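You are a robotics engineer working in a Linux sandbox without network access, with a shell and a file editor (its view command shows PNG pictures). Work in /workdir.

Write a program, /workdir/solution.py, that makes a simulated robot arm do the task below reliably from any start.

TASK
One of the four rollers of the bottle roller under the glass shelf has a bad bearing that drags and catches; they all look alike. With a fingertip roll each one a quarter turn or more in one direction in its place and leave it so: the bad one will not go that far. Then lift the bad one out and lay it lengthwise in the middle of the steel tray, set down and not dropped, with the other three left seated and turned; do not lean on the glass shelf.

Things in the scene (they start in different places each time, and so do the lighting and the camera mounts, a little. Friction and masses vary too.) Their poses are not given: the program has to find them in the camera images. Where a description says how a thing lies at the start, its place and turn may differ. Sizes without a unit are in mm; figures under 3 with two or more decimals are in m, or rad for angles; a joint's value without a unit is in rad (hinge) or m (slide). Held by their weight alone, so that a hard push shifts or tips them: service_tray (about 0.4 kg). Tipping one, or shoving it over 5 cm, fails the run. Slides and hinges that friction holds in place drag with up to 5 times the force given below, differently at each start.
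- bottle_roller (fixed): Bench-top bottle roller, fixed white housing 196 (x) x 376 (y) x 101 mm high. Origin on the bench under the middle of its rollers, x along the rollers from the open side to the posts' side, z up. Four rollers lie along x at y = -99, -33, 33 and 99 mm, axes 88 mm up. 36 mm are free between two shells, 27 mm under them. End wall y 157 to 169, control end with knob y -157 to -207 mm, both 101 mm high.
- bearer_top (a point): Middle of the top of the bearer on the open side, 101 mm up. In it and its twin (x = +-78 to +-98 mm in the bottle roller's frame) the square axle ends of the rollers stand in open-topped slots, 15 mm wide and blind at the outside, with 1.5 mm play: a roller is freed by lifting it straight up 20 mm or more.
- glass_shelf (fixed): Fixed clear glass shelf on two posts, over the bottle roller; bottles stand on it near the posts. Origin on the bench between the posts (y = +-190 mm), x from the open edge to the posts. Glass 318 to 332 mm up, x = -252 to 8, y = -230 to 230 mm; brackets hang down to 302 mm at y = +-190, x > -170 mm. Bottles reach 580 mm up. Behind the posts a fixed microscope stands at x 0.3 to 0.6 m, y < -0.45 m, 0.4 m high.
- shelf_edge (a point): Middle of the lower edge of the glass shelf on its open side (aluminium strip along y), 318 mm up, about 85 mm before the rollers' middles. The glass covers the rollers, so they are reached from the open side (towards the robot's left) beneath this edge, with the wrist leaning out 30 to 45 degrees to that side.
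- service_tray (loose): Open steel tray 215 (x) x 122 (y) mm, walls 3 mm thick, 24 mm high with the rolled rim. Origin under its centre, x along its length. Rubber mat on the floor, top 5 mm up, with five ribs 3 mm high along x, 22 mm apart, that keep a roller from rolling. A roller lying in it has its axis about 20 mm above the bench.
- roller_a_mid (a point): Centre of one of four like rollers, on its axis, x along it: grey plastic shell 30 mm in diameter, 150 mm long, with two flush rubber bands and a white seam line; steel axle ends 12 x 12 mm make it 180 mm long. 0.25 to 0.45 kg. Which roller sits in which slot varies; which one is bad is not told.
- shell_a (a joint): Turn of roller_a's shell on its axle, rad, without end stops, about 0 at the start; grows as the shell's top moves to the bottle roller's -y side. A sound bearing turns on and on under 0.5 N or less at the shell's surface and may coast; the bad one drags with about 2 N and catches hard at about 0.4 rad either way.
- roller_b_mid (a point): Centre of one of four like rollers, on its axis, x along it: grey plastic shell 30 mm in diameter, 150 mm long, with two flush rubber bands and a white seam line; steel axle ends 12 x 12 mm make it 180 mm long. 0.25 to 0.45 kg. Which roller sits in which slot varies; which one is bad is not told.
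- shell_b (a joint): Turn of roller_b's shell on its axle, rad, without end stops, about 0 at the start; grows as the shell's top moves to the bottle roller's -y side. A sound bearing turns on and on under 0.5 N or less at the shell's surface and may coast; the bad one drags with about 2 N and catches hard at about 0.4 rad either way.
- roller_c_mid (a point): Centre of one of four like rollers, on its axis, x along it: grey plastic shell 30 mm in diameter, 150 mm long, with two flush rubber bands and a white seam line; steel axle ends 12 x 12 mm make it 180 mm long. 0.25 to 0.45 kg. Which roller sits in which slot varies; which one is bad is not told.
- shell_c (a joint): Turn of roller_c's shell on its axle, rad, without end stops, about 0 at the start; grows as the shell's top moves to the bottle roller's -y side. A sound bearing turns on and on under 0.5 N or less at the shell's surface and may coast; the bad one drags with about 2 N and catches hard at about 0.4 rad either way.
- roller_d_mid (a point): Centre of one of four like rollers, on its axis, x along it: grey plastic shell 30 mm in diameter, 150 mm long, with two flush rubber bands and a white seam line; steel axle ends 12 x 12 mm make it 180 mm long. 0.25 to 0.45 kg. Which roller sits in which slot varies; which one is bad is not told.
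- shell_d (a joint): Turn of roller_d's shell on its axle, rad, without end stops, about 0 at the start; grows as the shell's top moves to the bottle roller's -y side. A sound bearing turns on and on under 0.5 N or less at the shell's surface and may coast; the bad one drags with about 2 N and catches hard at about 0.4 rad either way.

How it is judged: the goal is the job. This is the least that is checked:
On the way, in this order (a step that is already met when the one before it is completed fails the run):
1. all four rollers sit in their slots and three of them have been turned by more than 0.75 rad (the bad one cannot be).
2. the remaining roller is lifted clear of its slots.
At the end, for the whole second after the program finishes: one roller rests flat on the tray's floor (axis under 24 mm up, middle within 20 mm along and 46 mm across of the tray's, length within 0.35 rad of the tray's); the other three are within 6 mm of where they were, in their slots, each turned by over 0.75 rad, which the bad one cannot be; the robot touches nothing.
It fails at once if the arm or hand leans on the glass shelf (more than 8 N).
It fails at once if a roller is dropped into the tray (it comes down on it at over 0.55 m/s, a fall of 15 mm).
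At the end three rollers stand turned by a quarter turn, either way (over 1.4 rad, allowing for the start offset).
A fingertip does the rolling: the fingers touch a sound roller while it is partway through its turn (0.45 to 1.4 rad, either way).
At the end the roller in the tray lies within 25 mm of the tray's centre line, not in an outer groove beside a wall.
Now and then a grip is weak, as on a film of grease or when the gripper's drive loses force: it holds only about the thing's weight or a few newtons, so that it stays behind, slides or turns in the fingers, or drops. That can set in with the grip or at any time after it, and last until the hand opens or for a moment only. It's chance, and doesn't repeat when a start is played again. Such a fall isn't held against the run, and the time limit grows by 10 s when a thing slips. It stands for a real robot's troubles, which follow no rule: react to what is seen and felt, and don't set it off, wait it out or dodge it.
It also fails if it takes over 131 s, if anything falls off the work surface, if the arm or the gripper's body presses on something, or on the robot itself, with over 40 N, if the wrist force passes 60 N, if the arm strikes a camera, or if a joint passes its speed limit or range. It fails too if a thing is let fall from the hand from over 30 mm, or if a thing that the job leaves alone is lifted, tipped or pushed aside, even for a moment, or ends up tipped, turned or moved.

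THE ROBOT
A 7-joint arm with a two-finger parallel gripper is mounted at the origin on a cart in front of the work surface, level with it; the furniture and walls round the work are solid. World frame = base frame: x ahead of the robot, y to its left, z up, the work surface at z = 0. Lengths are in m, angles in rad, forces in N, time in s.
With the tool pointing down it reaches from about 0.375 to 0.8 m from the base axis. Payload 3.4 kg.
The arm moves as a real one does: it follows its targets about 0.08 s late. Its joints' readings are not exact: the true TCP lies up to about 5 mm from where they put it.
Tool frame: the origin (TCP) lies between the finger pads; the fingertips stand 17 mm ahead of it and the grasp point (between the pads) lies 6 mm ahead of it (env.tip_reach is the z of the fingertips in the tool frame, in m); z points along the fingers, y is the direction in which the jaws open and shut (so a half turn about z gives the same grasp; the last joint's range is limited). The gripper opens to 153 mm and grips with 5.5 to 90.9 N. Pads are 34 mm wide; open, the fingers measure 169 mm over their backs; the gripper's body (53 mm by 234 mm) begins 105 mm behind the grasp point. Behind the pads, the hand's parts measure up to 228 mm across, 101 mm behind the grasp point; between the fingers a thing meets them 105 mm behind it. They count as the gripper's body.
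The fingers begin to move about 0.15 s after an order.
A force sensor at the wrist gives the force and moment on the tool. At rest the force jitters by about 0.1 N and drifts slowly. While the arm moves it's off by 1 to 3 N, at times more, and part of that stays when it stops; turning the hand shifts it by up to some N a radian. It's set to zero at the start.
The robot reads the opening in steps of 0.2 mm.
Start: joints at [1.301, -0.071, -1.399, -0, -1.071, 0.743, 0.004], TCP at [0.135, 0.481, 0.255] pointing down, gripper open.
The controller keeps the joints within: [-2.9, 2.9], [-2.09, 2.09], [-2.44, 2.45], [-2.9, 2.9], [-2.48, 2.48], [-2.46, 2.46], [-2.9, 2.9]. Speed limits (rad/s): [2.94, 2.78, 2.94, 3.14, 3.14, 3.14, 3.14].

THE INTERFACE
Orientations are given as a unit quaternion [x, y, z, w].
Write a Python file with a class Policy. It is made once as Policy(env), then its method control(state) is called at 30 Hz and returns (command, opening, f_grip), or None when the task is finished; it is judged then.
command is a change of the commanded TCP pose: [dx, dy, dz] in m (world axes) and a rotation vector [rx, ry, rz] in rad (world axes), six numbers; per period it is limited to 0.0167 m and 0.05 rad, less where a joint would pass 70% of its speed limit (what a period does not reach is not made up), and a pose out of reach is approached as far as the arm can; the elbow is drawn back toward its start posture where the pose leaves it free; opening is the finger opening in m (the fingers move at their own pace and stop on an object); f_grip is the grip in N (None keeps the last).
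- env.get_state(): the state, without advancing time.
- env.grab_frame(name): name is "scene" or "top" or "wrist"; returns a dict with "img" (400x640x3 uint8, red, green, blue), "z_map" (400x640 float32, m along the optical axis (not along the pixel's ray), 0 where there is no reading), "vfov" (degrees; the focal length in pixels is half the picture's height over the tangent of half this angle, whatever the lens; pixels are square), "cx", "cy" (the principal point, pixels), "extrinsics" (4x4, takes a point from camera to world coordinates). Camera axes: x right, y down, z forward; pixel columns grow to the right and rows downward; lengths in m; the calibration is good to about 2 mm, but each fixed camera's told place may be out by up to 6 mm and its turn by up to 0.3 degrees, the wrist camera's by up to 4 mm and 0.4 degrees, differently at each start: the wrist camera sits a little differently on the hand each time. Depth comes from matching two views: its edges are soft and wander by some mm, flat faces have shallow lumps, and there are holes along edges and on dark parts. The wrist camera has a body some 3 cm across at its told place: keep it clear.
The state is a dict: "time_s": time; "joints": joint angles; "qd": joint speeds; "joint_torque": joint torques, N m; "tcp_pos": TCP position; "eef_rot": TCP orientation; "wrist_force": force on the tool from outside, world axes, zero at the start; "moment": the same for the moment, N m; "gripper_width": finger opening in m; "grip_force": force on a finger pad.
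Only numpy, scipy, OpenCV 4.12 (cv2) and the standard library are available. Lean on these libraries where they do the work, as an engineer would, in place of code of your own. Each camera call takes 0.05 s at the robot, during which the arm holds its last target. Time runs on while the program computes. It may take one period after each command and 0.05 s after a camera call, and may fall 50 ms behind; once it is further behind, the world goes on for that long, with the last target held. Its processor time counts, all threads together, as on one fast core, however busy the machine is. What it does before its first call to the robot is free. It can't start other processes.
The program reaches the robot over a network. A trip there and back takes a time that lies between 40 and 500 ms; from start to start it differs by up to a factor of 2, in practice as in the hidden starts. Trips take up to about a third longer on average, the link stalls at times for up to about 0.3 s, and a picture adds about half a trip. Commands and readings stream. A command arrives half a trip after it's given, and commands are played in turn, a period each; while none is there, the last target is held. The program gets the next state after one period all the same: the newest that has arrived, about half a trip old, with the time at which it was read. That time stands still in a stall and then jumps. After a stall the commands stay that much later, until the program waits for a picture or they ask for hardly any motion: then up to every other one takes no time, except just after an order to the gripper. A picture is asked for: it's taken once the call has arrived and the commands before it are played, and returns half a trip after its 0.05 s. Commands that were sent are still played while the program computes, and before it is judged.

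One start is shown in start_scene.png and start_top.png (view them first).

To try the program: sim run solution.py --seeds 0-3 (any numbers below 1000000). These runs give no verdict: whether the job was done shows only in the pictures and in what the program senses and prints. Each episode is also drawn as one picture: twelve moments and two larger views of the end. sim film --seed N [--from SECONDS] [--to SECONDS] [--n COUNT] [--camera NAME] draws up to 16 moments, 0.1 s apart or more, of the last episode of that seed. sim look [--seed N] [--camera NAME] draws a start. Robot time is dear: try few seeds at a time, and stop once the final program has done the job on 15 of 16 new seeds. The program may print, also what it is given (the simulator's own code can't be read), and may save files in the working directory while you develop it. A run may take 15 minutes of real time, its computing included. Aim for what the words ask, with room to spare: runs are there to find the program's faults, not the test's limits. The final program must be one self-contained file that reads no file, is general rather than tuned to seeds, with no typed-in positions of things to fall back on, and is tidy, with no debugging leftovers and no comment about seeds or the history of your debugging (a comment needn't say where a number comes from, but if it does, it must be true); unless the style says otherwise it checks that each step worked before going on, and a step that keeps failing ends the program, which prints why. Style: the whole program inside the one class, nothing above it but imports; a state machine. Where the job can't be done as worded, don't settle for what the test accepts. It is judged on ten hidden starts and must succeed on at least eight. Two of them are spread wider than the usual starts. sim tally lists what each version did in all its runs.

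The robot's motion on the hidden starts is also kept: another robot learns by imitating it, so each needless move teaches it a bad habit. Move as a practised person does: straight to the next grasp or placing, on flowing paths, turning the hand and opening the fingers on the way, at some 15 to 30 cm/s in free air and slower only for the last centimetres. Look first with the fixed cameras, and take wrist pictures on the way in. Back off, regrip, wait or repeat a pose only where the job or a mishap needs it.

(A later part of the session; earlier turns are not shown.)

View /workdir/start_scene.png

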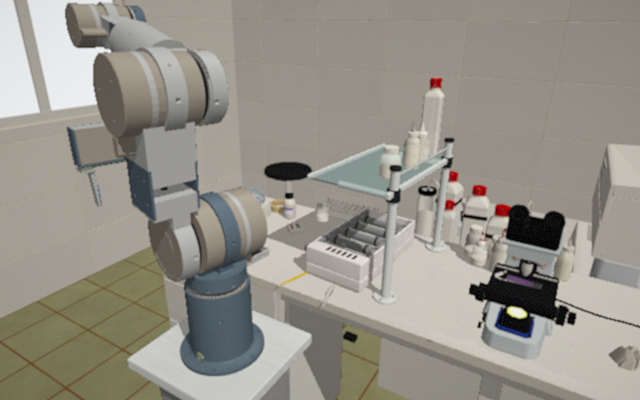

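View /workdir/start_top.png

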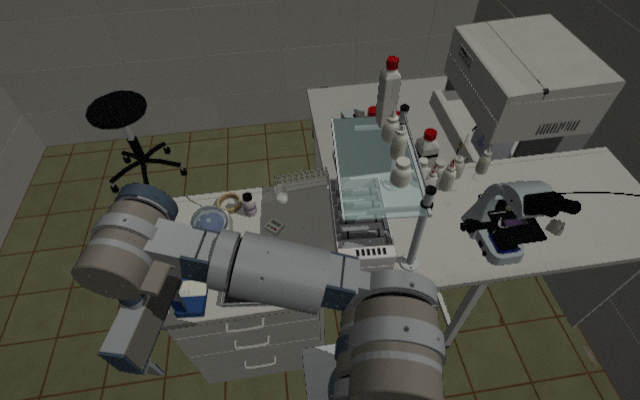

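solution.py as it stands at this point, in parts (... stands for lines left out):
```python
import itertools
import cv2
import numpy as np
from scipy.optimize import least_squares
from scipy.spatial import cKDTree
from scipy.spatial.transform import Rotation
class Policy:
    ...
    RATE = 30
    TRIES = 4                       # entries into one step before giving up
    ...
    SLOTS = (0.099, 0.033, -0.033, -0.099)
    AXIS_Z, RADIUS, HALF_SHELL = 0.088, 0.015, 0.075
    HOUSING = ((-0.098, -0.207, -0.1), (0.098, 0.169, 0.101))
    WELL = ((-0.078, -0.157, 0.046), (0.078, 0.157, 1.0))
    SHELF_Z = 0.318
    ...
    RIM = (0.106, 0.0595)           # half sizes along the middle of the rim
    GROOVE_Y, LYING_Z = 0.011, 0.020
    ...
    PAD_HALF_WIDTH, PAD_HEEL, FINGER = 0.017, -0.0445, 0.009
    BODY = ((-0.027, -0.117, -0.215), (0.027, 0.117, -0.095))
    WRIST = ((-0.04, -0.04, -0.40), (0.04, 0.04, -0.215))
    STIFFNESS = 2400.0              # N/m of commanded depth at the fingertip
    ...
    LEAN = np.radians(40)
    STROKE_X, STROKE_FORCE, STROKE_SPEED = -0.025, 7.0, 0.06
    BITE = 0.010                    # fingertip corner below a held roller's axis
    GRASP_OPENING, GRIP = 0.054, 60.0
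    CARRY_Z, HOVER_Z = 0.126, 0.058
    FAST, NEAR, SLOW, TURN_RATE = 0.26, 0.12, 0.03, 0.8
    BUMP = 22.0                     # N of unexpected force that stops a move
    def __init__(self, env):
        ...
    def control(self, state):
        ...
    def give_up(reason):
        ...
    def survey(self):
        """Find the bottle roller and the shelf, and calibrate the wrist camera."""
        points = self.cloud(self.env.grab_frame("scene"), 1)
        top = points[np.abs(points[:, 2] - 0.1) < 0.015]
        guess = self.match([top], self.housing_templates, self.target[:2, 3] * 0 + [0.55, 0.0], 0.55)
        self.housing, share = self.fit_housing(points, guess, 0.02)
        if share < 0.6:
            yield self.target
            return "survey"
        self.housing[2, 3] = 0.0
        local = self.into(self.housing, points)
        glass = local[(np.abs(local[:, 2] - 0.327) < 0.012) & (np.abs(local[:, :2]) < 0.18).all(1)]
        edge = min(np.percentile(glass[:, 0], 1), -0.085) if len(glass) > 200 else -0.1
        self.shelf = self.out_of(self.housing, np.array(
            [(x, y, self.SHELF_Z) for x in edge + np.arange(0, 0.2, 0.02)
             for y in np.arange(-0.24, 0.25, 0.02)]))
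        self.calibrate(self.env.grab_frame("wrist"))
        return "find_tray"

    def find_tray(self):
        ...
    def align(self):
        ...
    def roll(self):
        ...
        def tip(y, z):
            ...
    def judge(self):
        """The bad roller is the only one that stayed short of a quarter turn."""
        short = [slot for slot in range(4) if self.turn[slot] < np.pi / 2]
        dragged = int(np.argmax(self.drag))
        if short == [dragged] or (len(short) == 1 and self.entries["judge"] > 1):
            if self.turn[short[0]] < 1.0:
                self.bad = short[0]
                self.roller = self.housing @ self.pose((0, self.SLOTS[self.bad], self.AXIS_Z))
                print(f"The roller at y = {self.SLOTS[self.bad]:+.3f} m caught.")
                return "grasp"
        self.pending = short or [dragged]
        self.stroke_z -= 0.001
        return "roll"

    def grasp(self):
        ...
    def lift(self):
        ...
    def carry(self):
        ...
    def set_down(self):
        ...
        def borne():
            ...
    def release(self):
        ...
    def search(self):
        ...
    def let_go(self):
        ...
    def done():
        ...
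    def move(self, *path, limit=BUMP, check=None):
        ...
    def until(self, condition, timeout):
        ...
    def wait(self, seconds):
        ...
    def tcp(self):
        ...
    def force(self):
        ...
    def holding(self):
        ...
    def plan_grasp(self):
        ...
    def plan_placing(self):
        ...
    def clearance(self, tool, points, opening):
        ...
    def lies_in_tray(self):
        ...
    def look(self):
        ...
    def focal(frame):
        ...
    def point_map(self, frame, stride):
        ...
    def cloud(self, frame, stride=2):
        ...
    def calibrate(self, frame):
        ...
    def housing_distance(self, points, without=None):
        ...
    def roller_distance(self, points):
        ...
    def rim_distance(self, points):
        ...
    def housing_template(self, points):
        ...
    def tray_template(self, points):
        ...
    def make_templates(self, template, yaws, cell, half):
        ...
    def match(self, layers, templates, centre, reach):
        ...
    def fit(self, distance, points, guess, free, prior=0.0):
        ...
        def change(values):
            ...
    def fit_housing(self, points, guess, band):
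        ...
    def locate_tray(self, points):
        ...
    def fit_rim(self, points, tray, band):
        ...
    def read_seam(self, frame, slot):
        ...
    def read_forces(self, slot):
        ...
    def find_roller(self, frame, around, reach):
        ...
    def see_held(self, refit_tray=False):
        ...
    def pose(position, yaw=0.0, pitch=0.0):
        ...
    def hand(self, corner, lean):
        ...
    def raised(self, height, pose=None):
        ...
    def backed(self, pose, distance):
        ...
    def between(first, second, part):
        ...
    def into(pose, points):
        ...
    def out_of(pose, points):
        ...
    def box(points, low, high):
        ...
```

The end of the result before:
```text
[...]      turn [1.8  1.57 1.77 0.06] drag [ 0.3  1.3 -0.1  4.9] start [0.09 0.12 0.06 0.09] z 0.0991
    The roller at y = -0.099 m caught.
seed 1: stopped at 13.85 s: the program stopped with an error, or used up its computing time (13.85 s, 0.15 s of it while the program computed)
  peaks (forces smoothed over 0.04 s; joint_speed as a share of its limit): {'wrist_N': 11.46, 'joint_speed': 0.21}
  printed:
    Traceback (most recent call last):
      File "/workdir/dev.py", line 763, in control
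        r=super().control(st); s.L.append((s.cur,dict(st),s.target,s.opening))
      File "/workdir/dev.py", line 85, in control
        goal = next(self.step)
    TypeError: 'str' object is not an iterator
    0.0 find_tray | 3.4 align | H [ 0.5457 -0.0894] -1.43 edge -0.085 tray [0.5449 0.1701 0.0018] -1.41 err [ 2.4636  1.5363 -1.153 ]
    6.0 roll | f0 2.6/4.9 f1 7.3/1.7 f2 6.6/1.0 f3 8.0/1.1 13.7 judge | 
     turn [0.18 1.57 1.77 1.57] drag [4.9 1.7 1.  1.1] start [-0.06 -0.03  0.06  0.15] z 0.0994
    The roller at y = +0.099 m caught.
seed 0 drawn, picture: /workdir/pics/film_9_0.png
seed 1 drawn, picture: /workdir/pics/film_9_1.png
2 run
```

```bash
cd /workdir; python3 - <<'E'
s=open('solution.py').read()
s=s.replace('''stayed short of a quarter turn."""
''','''stayed short of a quarter turn."""
        yield self.target
''')
s=s.replace("self.target[:2, 3] * 0 + [0.55, 0.0], 0.55)","(0.55, 0.0), 0.55)")
open('solution.py','w').write(s)
E
cat > pv.py <<'E'
import pickle,sys,numpy as np,cv2
L,F,m=pickle.load(open(sys.argv[1],'rb'))
ims=[]
for c,f,st,*_ in F:
    im=f['img'][:330,:,::-1].copy(); cv2.putText(im,'%s %.1f'%(c,st['time_s']),(5,20),0,.6,(0,0,255),2); ims.append(im)
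while len(ims)%3: ims.append(ims[0]*0)
cv2.imwrite('a.png',np.vstack([np.hstack(ims[i:i+3]) for i in range(0,len(ims),3)]))
E
cat solution.py dbg.txt > dev.py; sim run dev.py --seeds 0-1; python3 pv.py $(ls -t d/r_*|head -1)
```

View /workdir/a.png

```text
seed 0: ran (25.17 s, 0.28 s of it while the program computed)
  peaks (forces smoothed over 0.04 s; joint_speed as a share of its limit): {'wrist_N': 19.75, 'joint_speed': 0.21}
  printed:
    0.0 find_tray | 3.5 align | H [ 0.5697 -0.0901] -1.38 edge -0.089 tray [0.4607 0.1669 0.0016] -1.7 err [ 3.0613 -2.3963 -0.914 ]
    6.2 roll | f0 5.6/0.3 f1 5.9/1.4 f2 5.4/0.3 f3 4.9/3.0 13.7 judge | 
     turn [1.8  1.57 1.77 0.03] drag [0.3 1.4 0.3 3. ] start [0.09 0.12 0.06 0.12] z 0.0988
    The roller at y = -0.099 m caught.
    13.7 grasp | 15.8 lift | held [-8.7173  0.     11.0505] lean 43.0 w 0.0290 F [-3.1 -2.7 -4.8] tray [0.4607 0.1669]
    17.2 carry | held [-9.3461  0.     11.6278] lean 42.7 w 0.0290 F [-3.4 -2.8 -8.7] tray [0.4607 0.1669]
    20.0 set_down | held [-9.4073  0.     11.6513] lean 42.7 w 0.0290 F [-2.  -2.8 -9.7] tray [0.4618 0.1681]
    21.4 release | F [-0.4  0.3  0.5] cmd in tray [  0.  -11.   18.5] clear 0.011
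    in tray [  0.8653 -11.1504  21.1892] [ 1.     -0.0004 -0.0019]
    Done: the bad roller lies in the tray and the other three are turned.
    d/r_16554557.pkl
seed 1: ran (25.42 s, 0.14 s of it while the program computed)
  peaks (forces smoothed over 0.04 s; joint_speed as a share of its limit): {'wrist_N': 18.39, 'joint_speed': 0.28}
  printed:
    0.0 find_tray | 3.4 align | H [ 0.5457 -0.0894] -1.43 edge -0.085 tray [0.5452 0.1699 0.0018] -1.41 err [ 2.396   1.5747 -1.1627]
    6.0 roll | f0 2.5/5.0 f1 7.2/1.7 f2 6.3/1.6 f3 8.1/1.1 13.7 judge | 
     turn [0.18 1.57 1.77 1.57] drag [5.  1.7 1.6 1.1] start [-0.06 -0.03  0.03  0.15] z 0.0993
    The roller at y = +0.099 m caught.
    13.7 grasp | 16.4 lift | held [-8.7173  0.     11.0505] lean 43.0 w 0.0290 F [0.8 5.4 1.4] tray [0.5452 0.1699]
    17.9 carry | held [-8.9352  0.     11.0873] lean 42.6 w 0.0290 F [ 1.2  5.6 -2.8] tray [0.5452 0.1699]
    20.6 set_down | held [-8.9621  0.     11.191 ] lean 42.7 w 0.0290 F [ 0.8  5.2 -2.4] tray [0.5464 0.1706]
    21.8 release | F [0.4 7.1 3.8] cmd in tray [-0.  11.  18.5] clear -0.012
    in tray [ 0.5793 10.581  21.5118] [ 1.     -0.0002  0.003 ]
    Done: the bad roller lies in the tray and the other three are turned.
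    d/r_16556928.pkl
seed 0 drawn, picture: /workdir/pics/film_11_0.png
seed 1 drawn, picture: /workdir/pics/film_11_1.png
2 run
```

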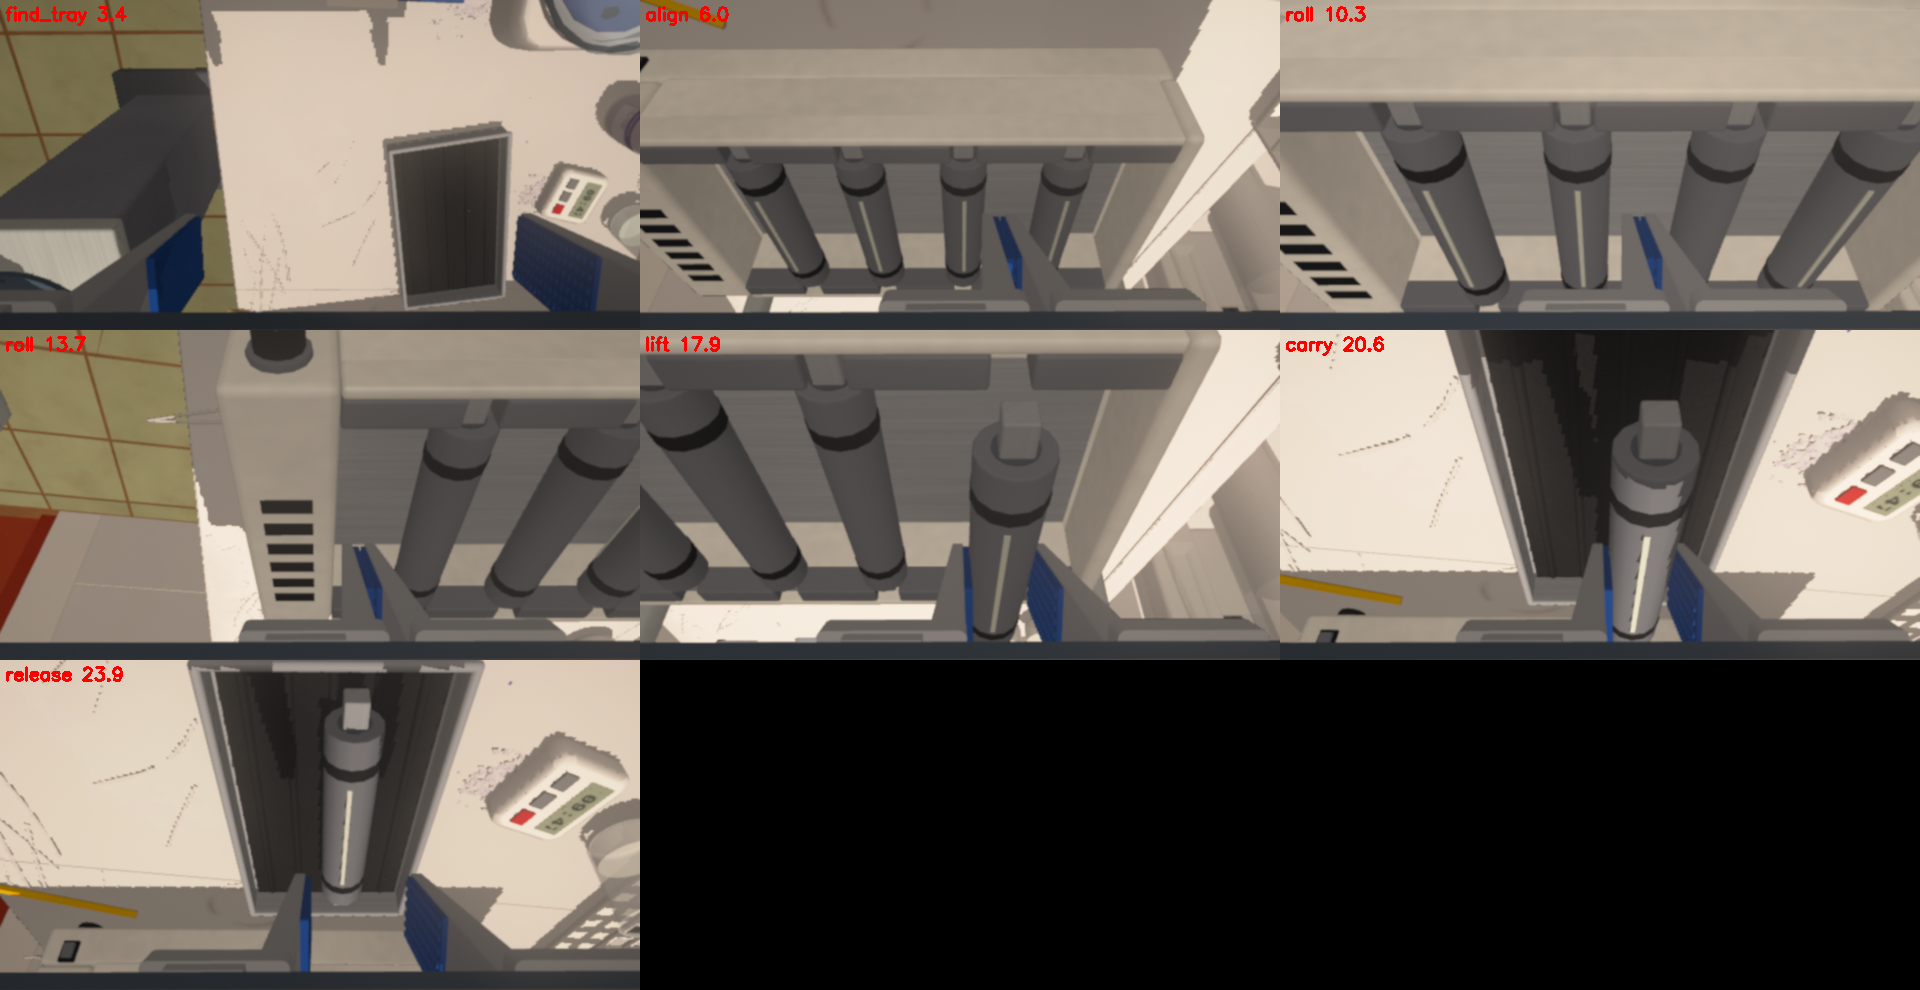

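```bash
cd /workdir; cat > tr.py <<'E'
import pickle,sys,numpy as np,cv2
from solution import Policy as P
rows=[]
for fn in sys.argv[1:]:
    L,F,m=pickle.load(open(fn,'rb')); H=F[-1][3]
    t=np.array([l[1]['time_s'] for l in L]); f=np.array([l[1]['wrist_force'] for l in L])@H[:3,:3]; p=P.into(H,np.array([l[1]['tcp_pos'] for l in L])); w=np.array([l[1]['gripper_width'] for l in L])
    a=np.full((330,1900,3),255,np.uint8); T=t[-1]
    def pl(x,y,c): cv2.polylines(a,[np.c_[x,y].astype(np.int32)],False,c,1,cv2.LINE_AA)
    for v in range(-10,25,5): cv2.line(a,(0,220-v*9),(1900,220-v*9),(220,220,220) if v else (0,0,0))
    for k,c in enumerate([(0,0,255),(0,160,0),(255,0,0)]): pl(t/T*1200,220-f[:,k]*9,c)
    sp=np.linalg.norm(np.diff(p,axis=0),axis=1)/np.maximum(np.diff(t),1e-3); pl(t[1:]/T*1200,329-sp*300,(0,0,0)); pl(t/T*1200,329-w*1000,(200,0,200))
    for i in range(1,len(L)):
        if L[i][0]!=L[i-1][0]: cv2.putText(a,'|%s %.1f'%(L[i][0],t[i]),(int(t[i]/T*1200),15+15*(i%3)),0,.4,(0,0,0))
    m=np.array([l[0]=='roll' for l in L])&(p[:,2]<.135)
    for k,c in enumerate([(0,0,255),(0,160,0),(255,0,0)]): pl(1550-p[m,1]*2300,220-f[m,k]*9,c)
    for y in P.SLOTS:
        for d in(-.012,.012): cv2.line(a,(int(1550-(y+d)*2300),0),(int(1550-(y+d)*2300),330),(200,200,200))
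    rows.append(a)
cv2.imwrite('b.png',np.vstack(rows))
E
python3 tr.py d/r_*
```

View /workdir/b.png

View /workdir/pics/film_11_1.png

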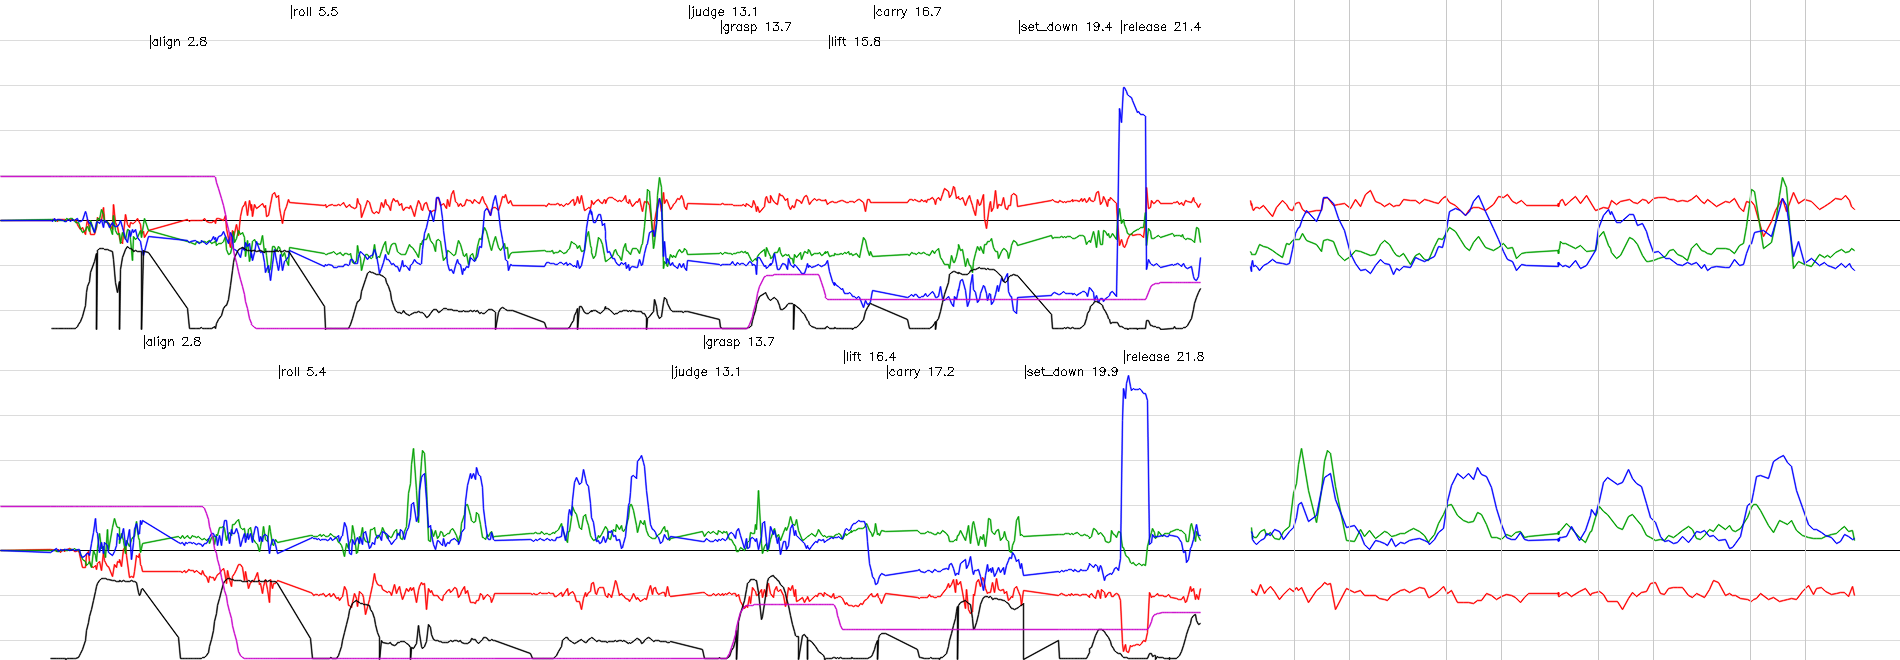

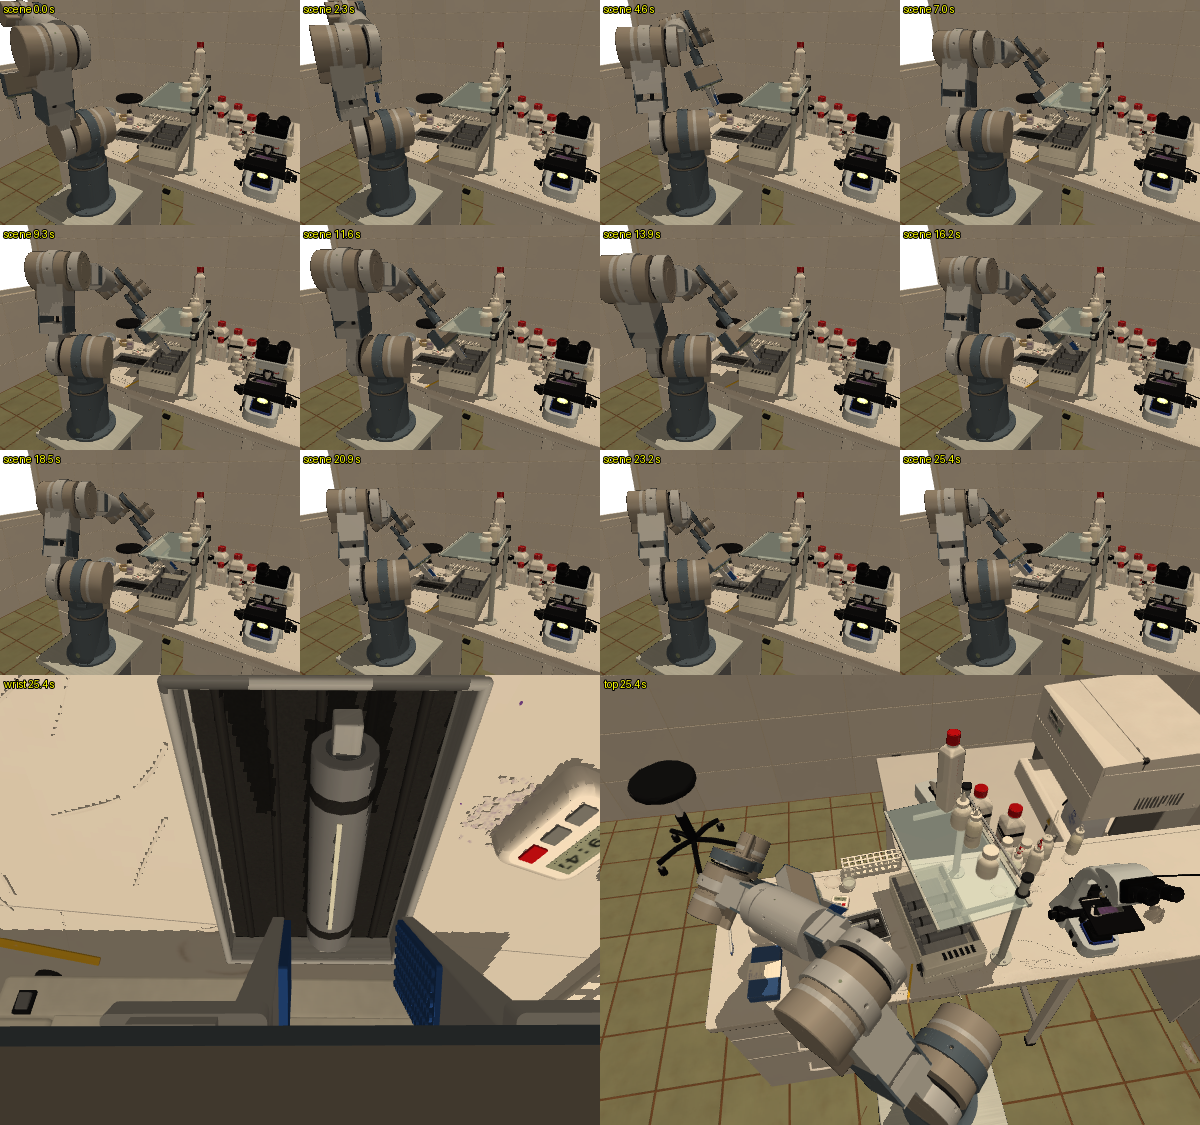

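```bash
cd /workdir; cat > off.py <<'E'
import pickle,sys,numpy as np,cv2
np.set_printoptions(precision=4,suppress=True,linewidth=200)
from solution import Policy
class E: tip_reach=.017
s=Policy(E)
for fn in sys.argv[1:]:
    L,F,s.mount=pickle.load(open(fn,'rb'))
    for c,f,st,H,T,held,bad in F:
        s.state=st; s.housing=H
        if c=='find_tray': P=s.cloud(f); cl=P[P[:,2]>.035]
        if c=='roll': print([np.round(np.array(s.read_seam(f,k),float),2) for k in range(4)])
        if c in('carry','release'):
            q=s.into(T,s.cloud(f)); m=(abs(q[:,0])<.09)&(abs(q[:,1])<.05)&(q[:,2]<.013); print(c,m.sum(),np.percentile(q[m,2],[10,25,50,75])*1e3)
            m=(s.rim_distance(q)>.02)&(abs(q[:,2])<.008); print('  bench',m.sum(),np.percentile(q[m,2],[10,25,50,75])*1e3)
    tool=[l for l in L if l[0]=='release'][0][2]; q=s.into(tool,cl)
    for nm,b in(('body',s.BODY),('wrist',s.WRIST)):
        m=s.box(q,*b)<.012; print(nm,m.sum(),cl[m][:5])
    print(np.sort(np.linalg.norm(q-s.mount[:3,3],axis=1))[:5])
E
python3 off.py d/r_*
```

```text
[array([nan, 1.8]), array([ nan, 1.44]), array([0.  , 0.84]), array([0.03, 0.45])]
[array([0., 0.]), array([ nan, 1.98]), array([ nan, 1.77]), array([0.15, 1.47])]
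carry 7789 [5.8816 6.2936 6.8028 7.7282]
  bench 19680 [0.4968 0.8953 1.3406 1.8132]
release 5598 [5.8817 6.3047 6.833  7.6519]
  bench 20258 [0.4037 0.8736 1.3725 1.8885]
body 3 [[0.5933 0.2601 0.1427]
 [0.5731 0.26   0.1573]
 [0.5578 0.2738 0.1871]]
wrist 5 [[0.5229 0.3203 0.2496]
 [0.523  0.3174 0.2508]
 [0.5231 0.3163 0.2511]
 [0.5208 0.3107 0.2574]
 [0.5208 0.3089 0.2583]]
[0.1306 0.134  0.134  0.1341 0.1341]
[array([0.12, 1.77]), array([ nan, 1.41]), array([0. , 0.9]), array([0.09, 0.51])]
[array([0., 0.]), array([ nan, 1.98]), array([ nan, 1.77]), array([ nan, 1.44])]
carry 8208 [6.0024 6.41   6.9274 7.9415]
  bench 22394 [0.7659 1.138  1.5464 1.9578]
release 6105 [6.0825 6.4974 7.017  7.9109]
  bench 22724 [0.7573 1.147  1.5892 2.0445]
body 7 [[0.5582 0.2574 0.1384]
 [0.5247 0.3043 0.2172]
 [0.5572 0.2718 0.1626]
 [0.5324 0.2836 0.1851]
 [0.5933 0.2438 0.1257]]
wrist 25 [[0.5132 0.3091 0.2252]
 [0.5057 0.3186 0.2411]
 [0.5048 0.3208 0.2448]
 [0.5029 0.3239 0.2501]
 [0.5015 0.3266 0.2545]]
[0.085  0.0931 0.0966 0.0967 0.0968]
```

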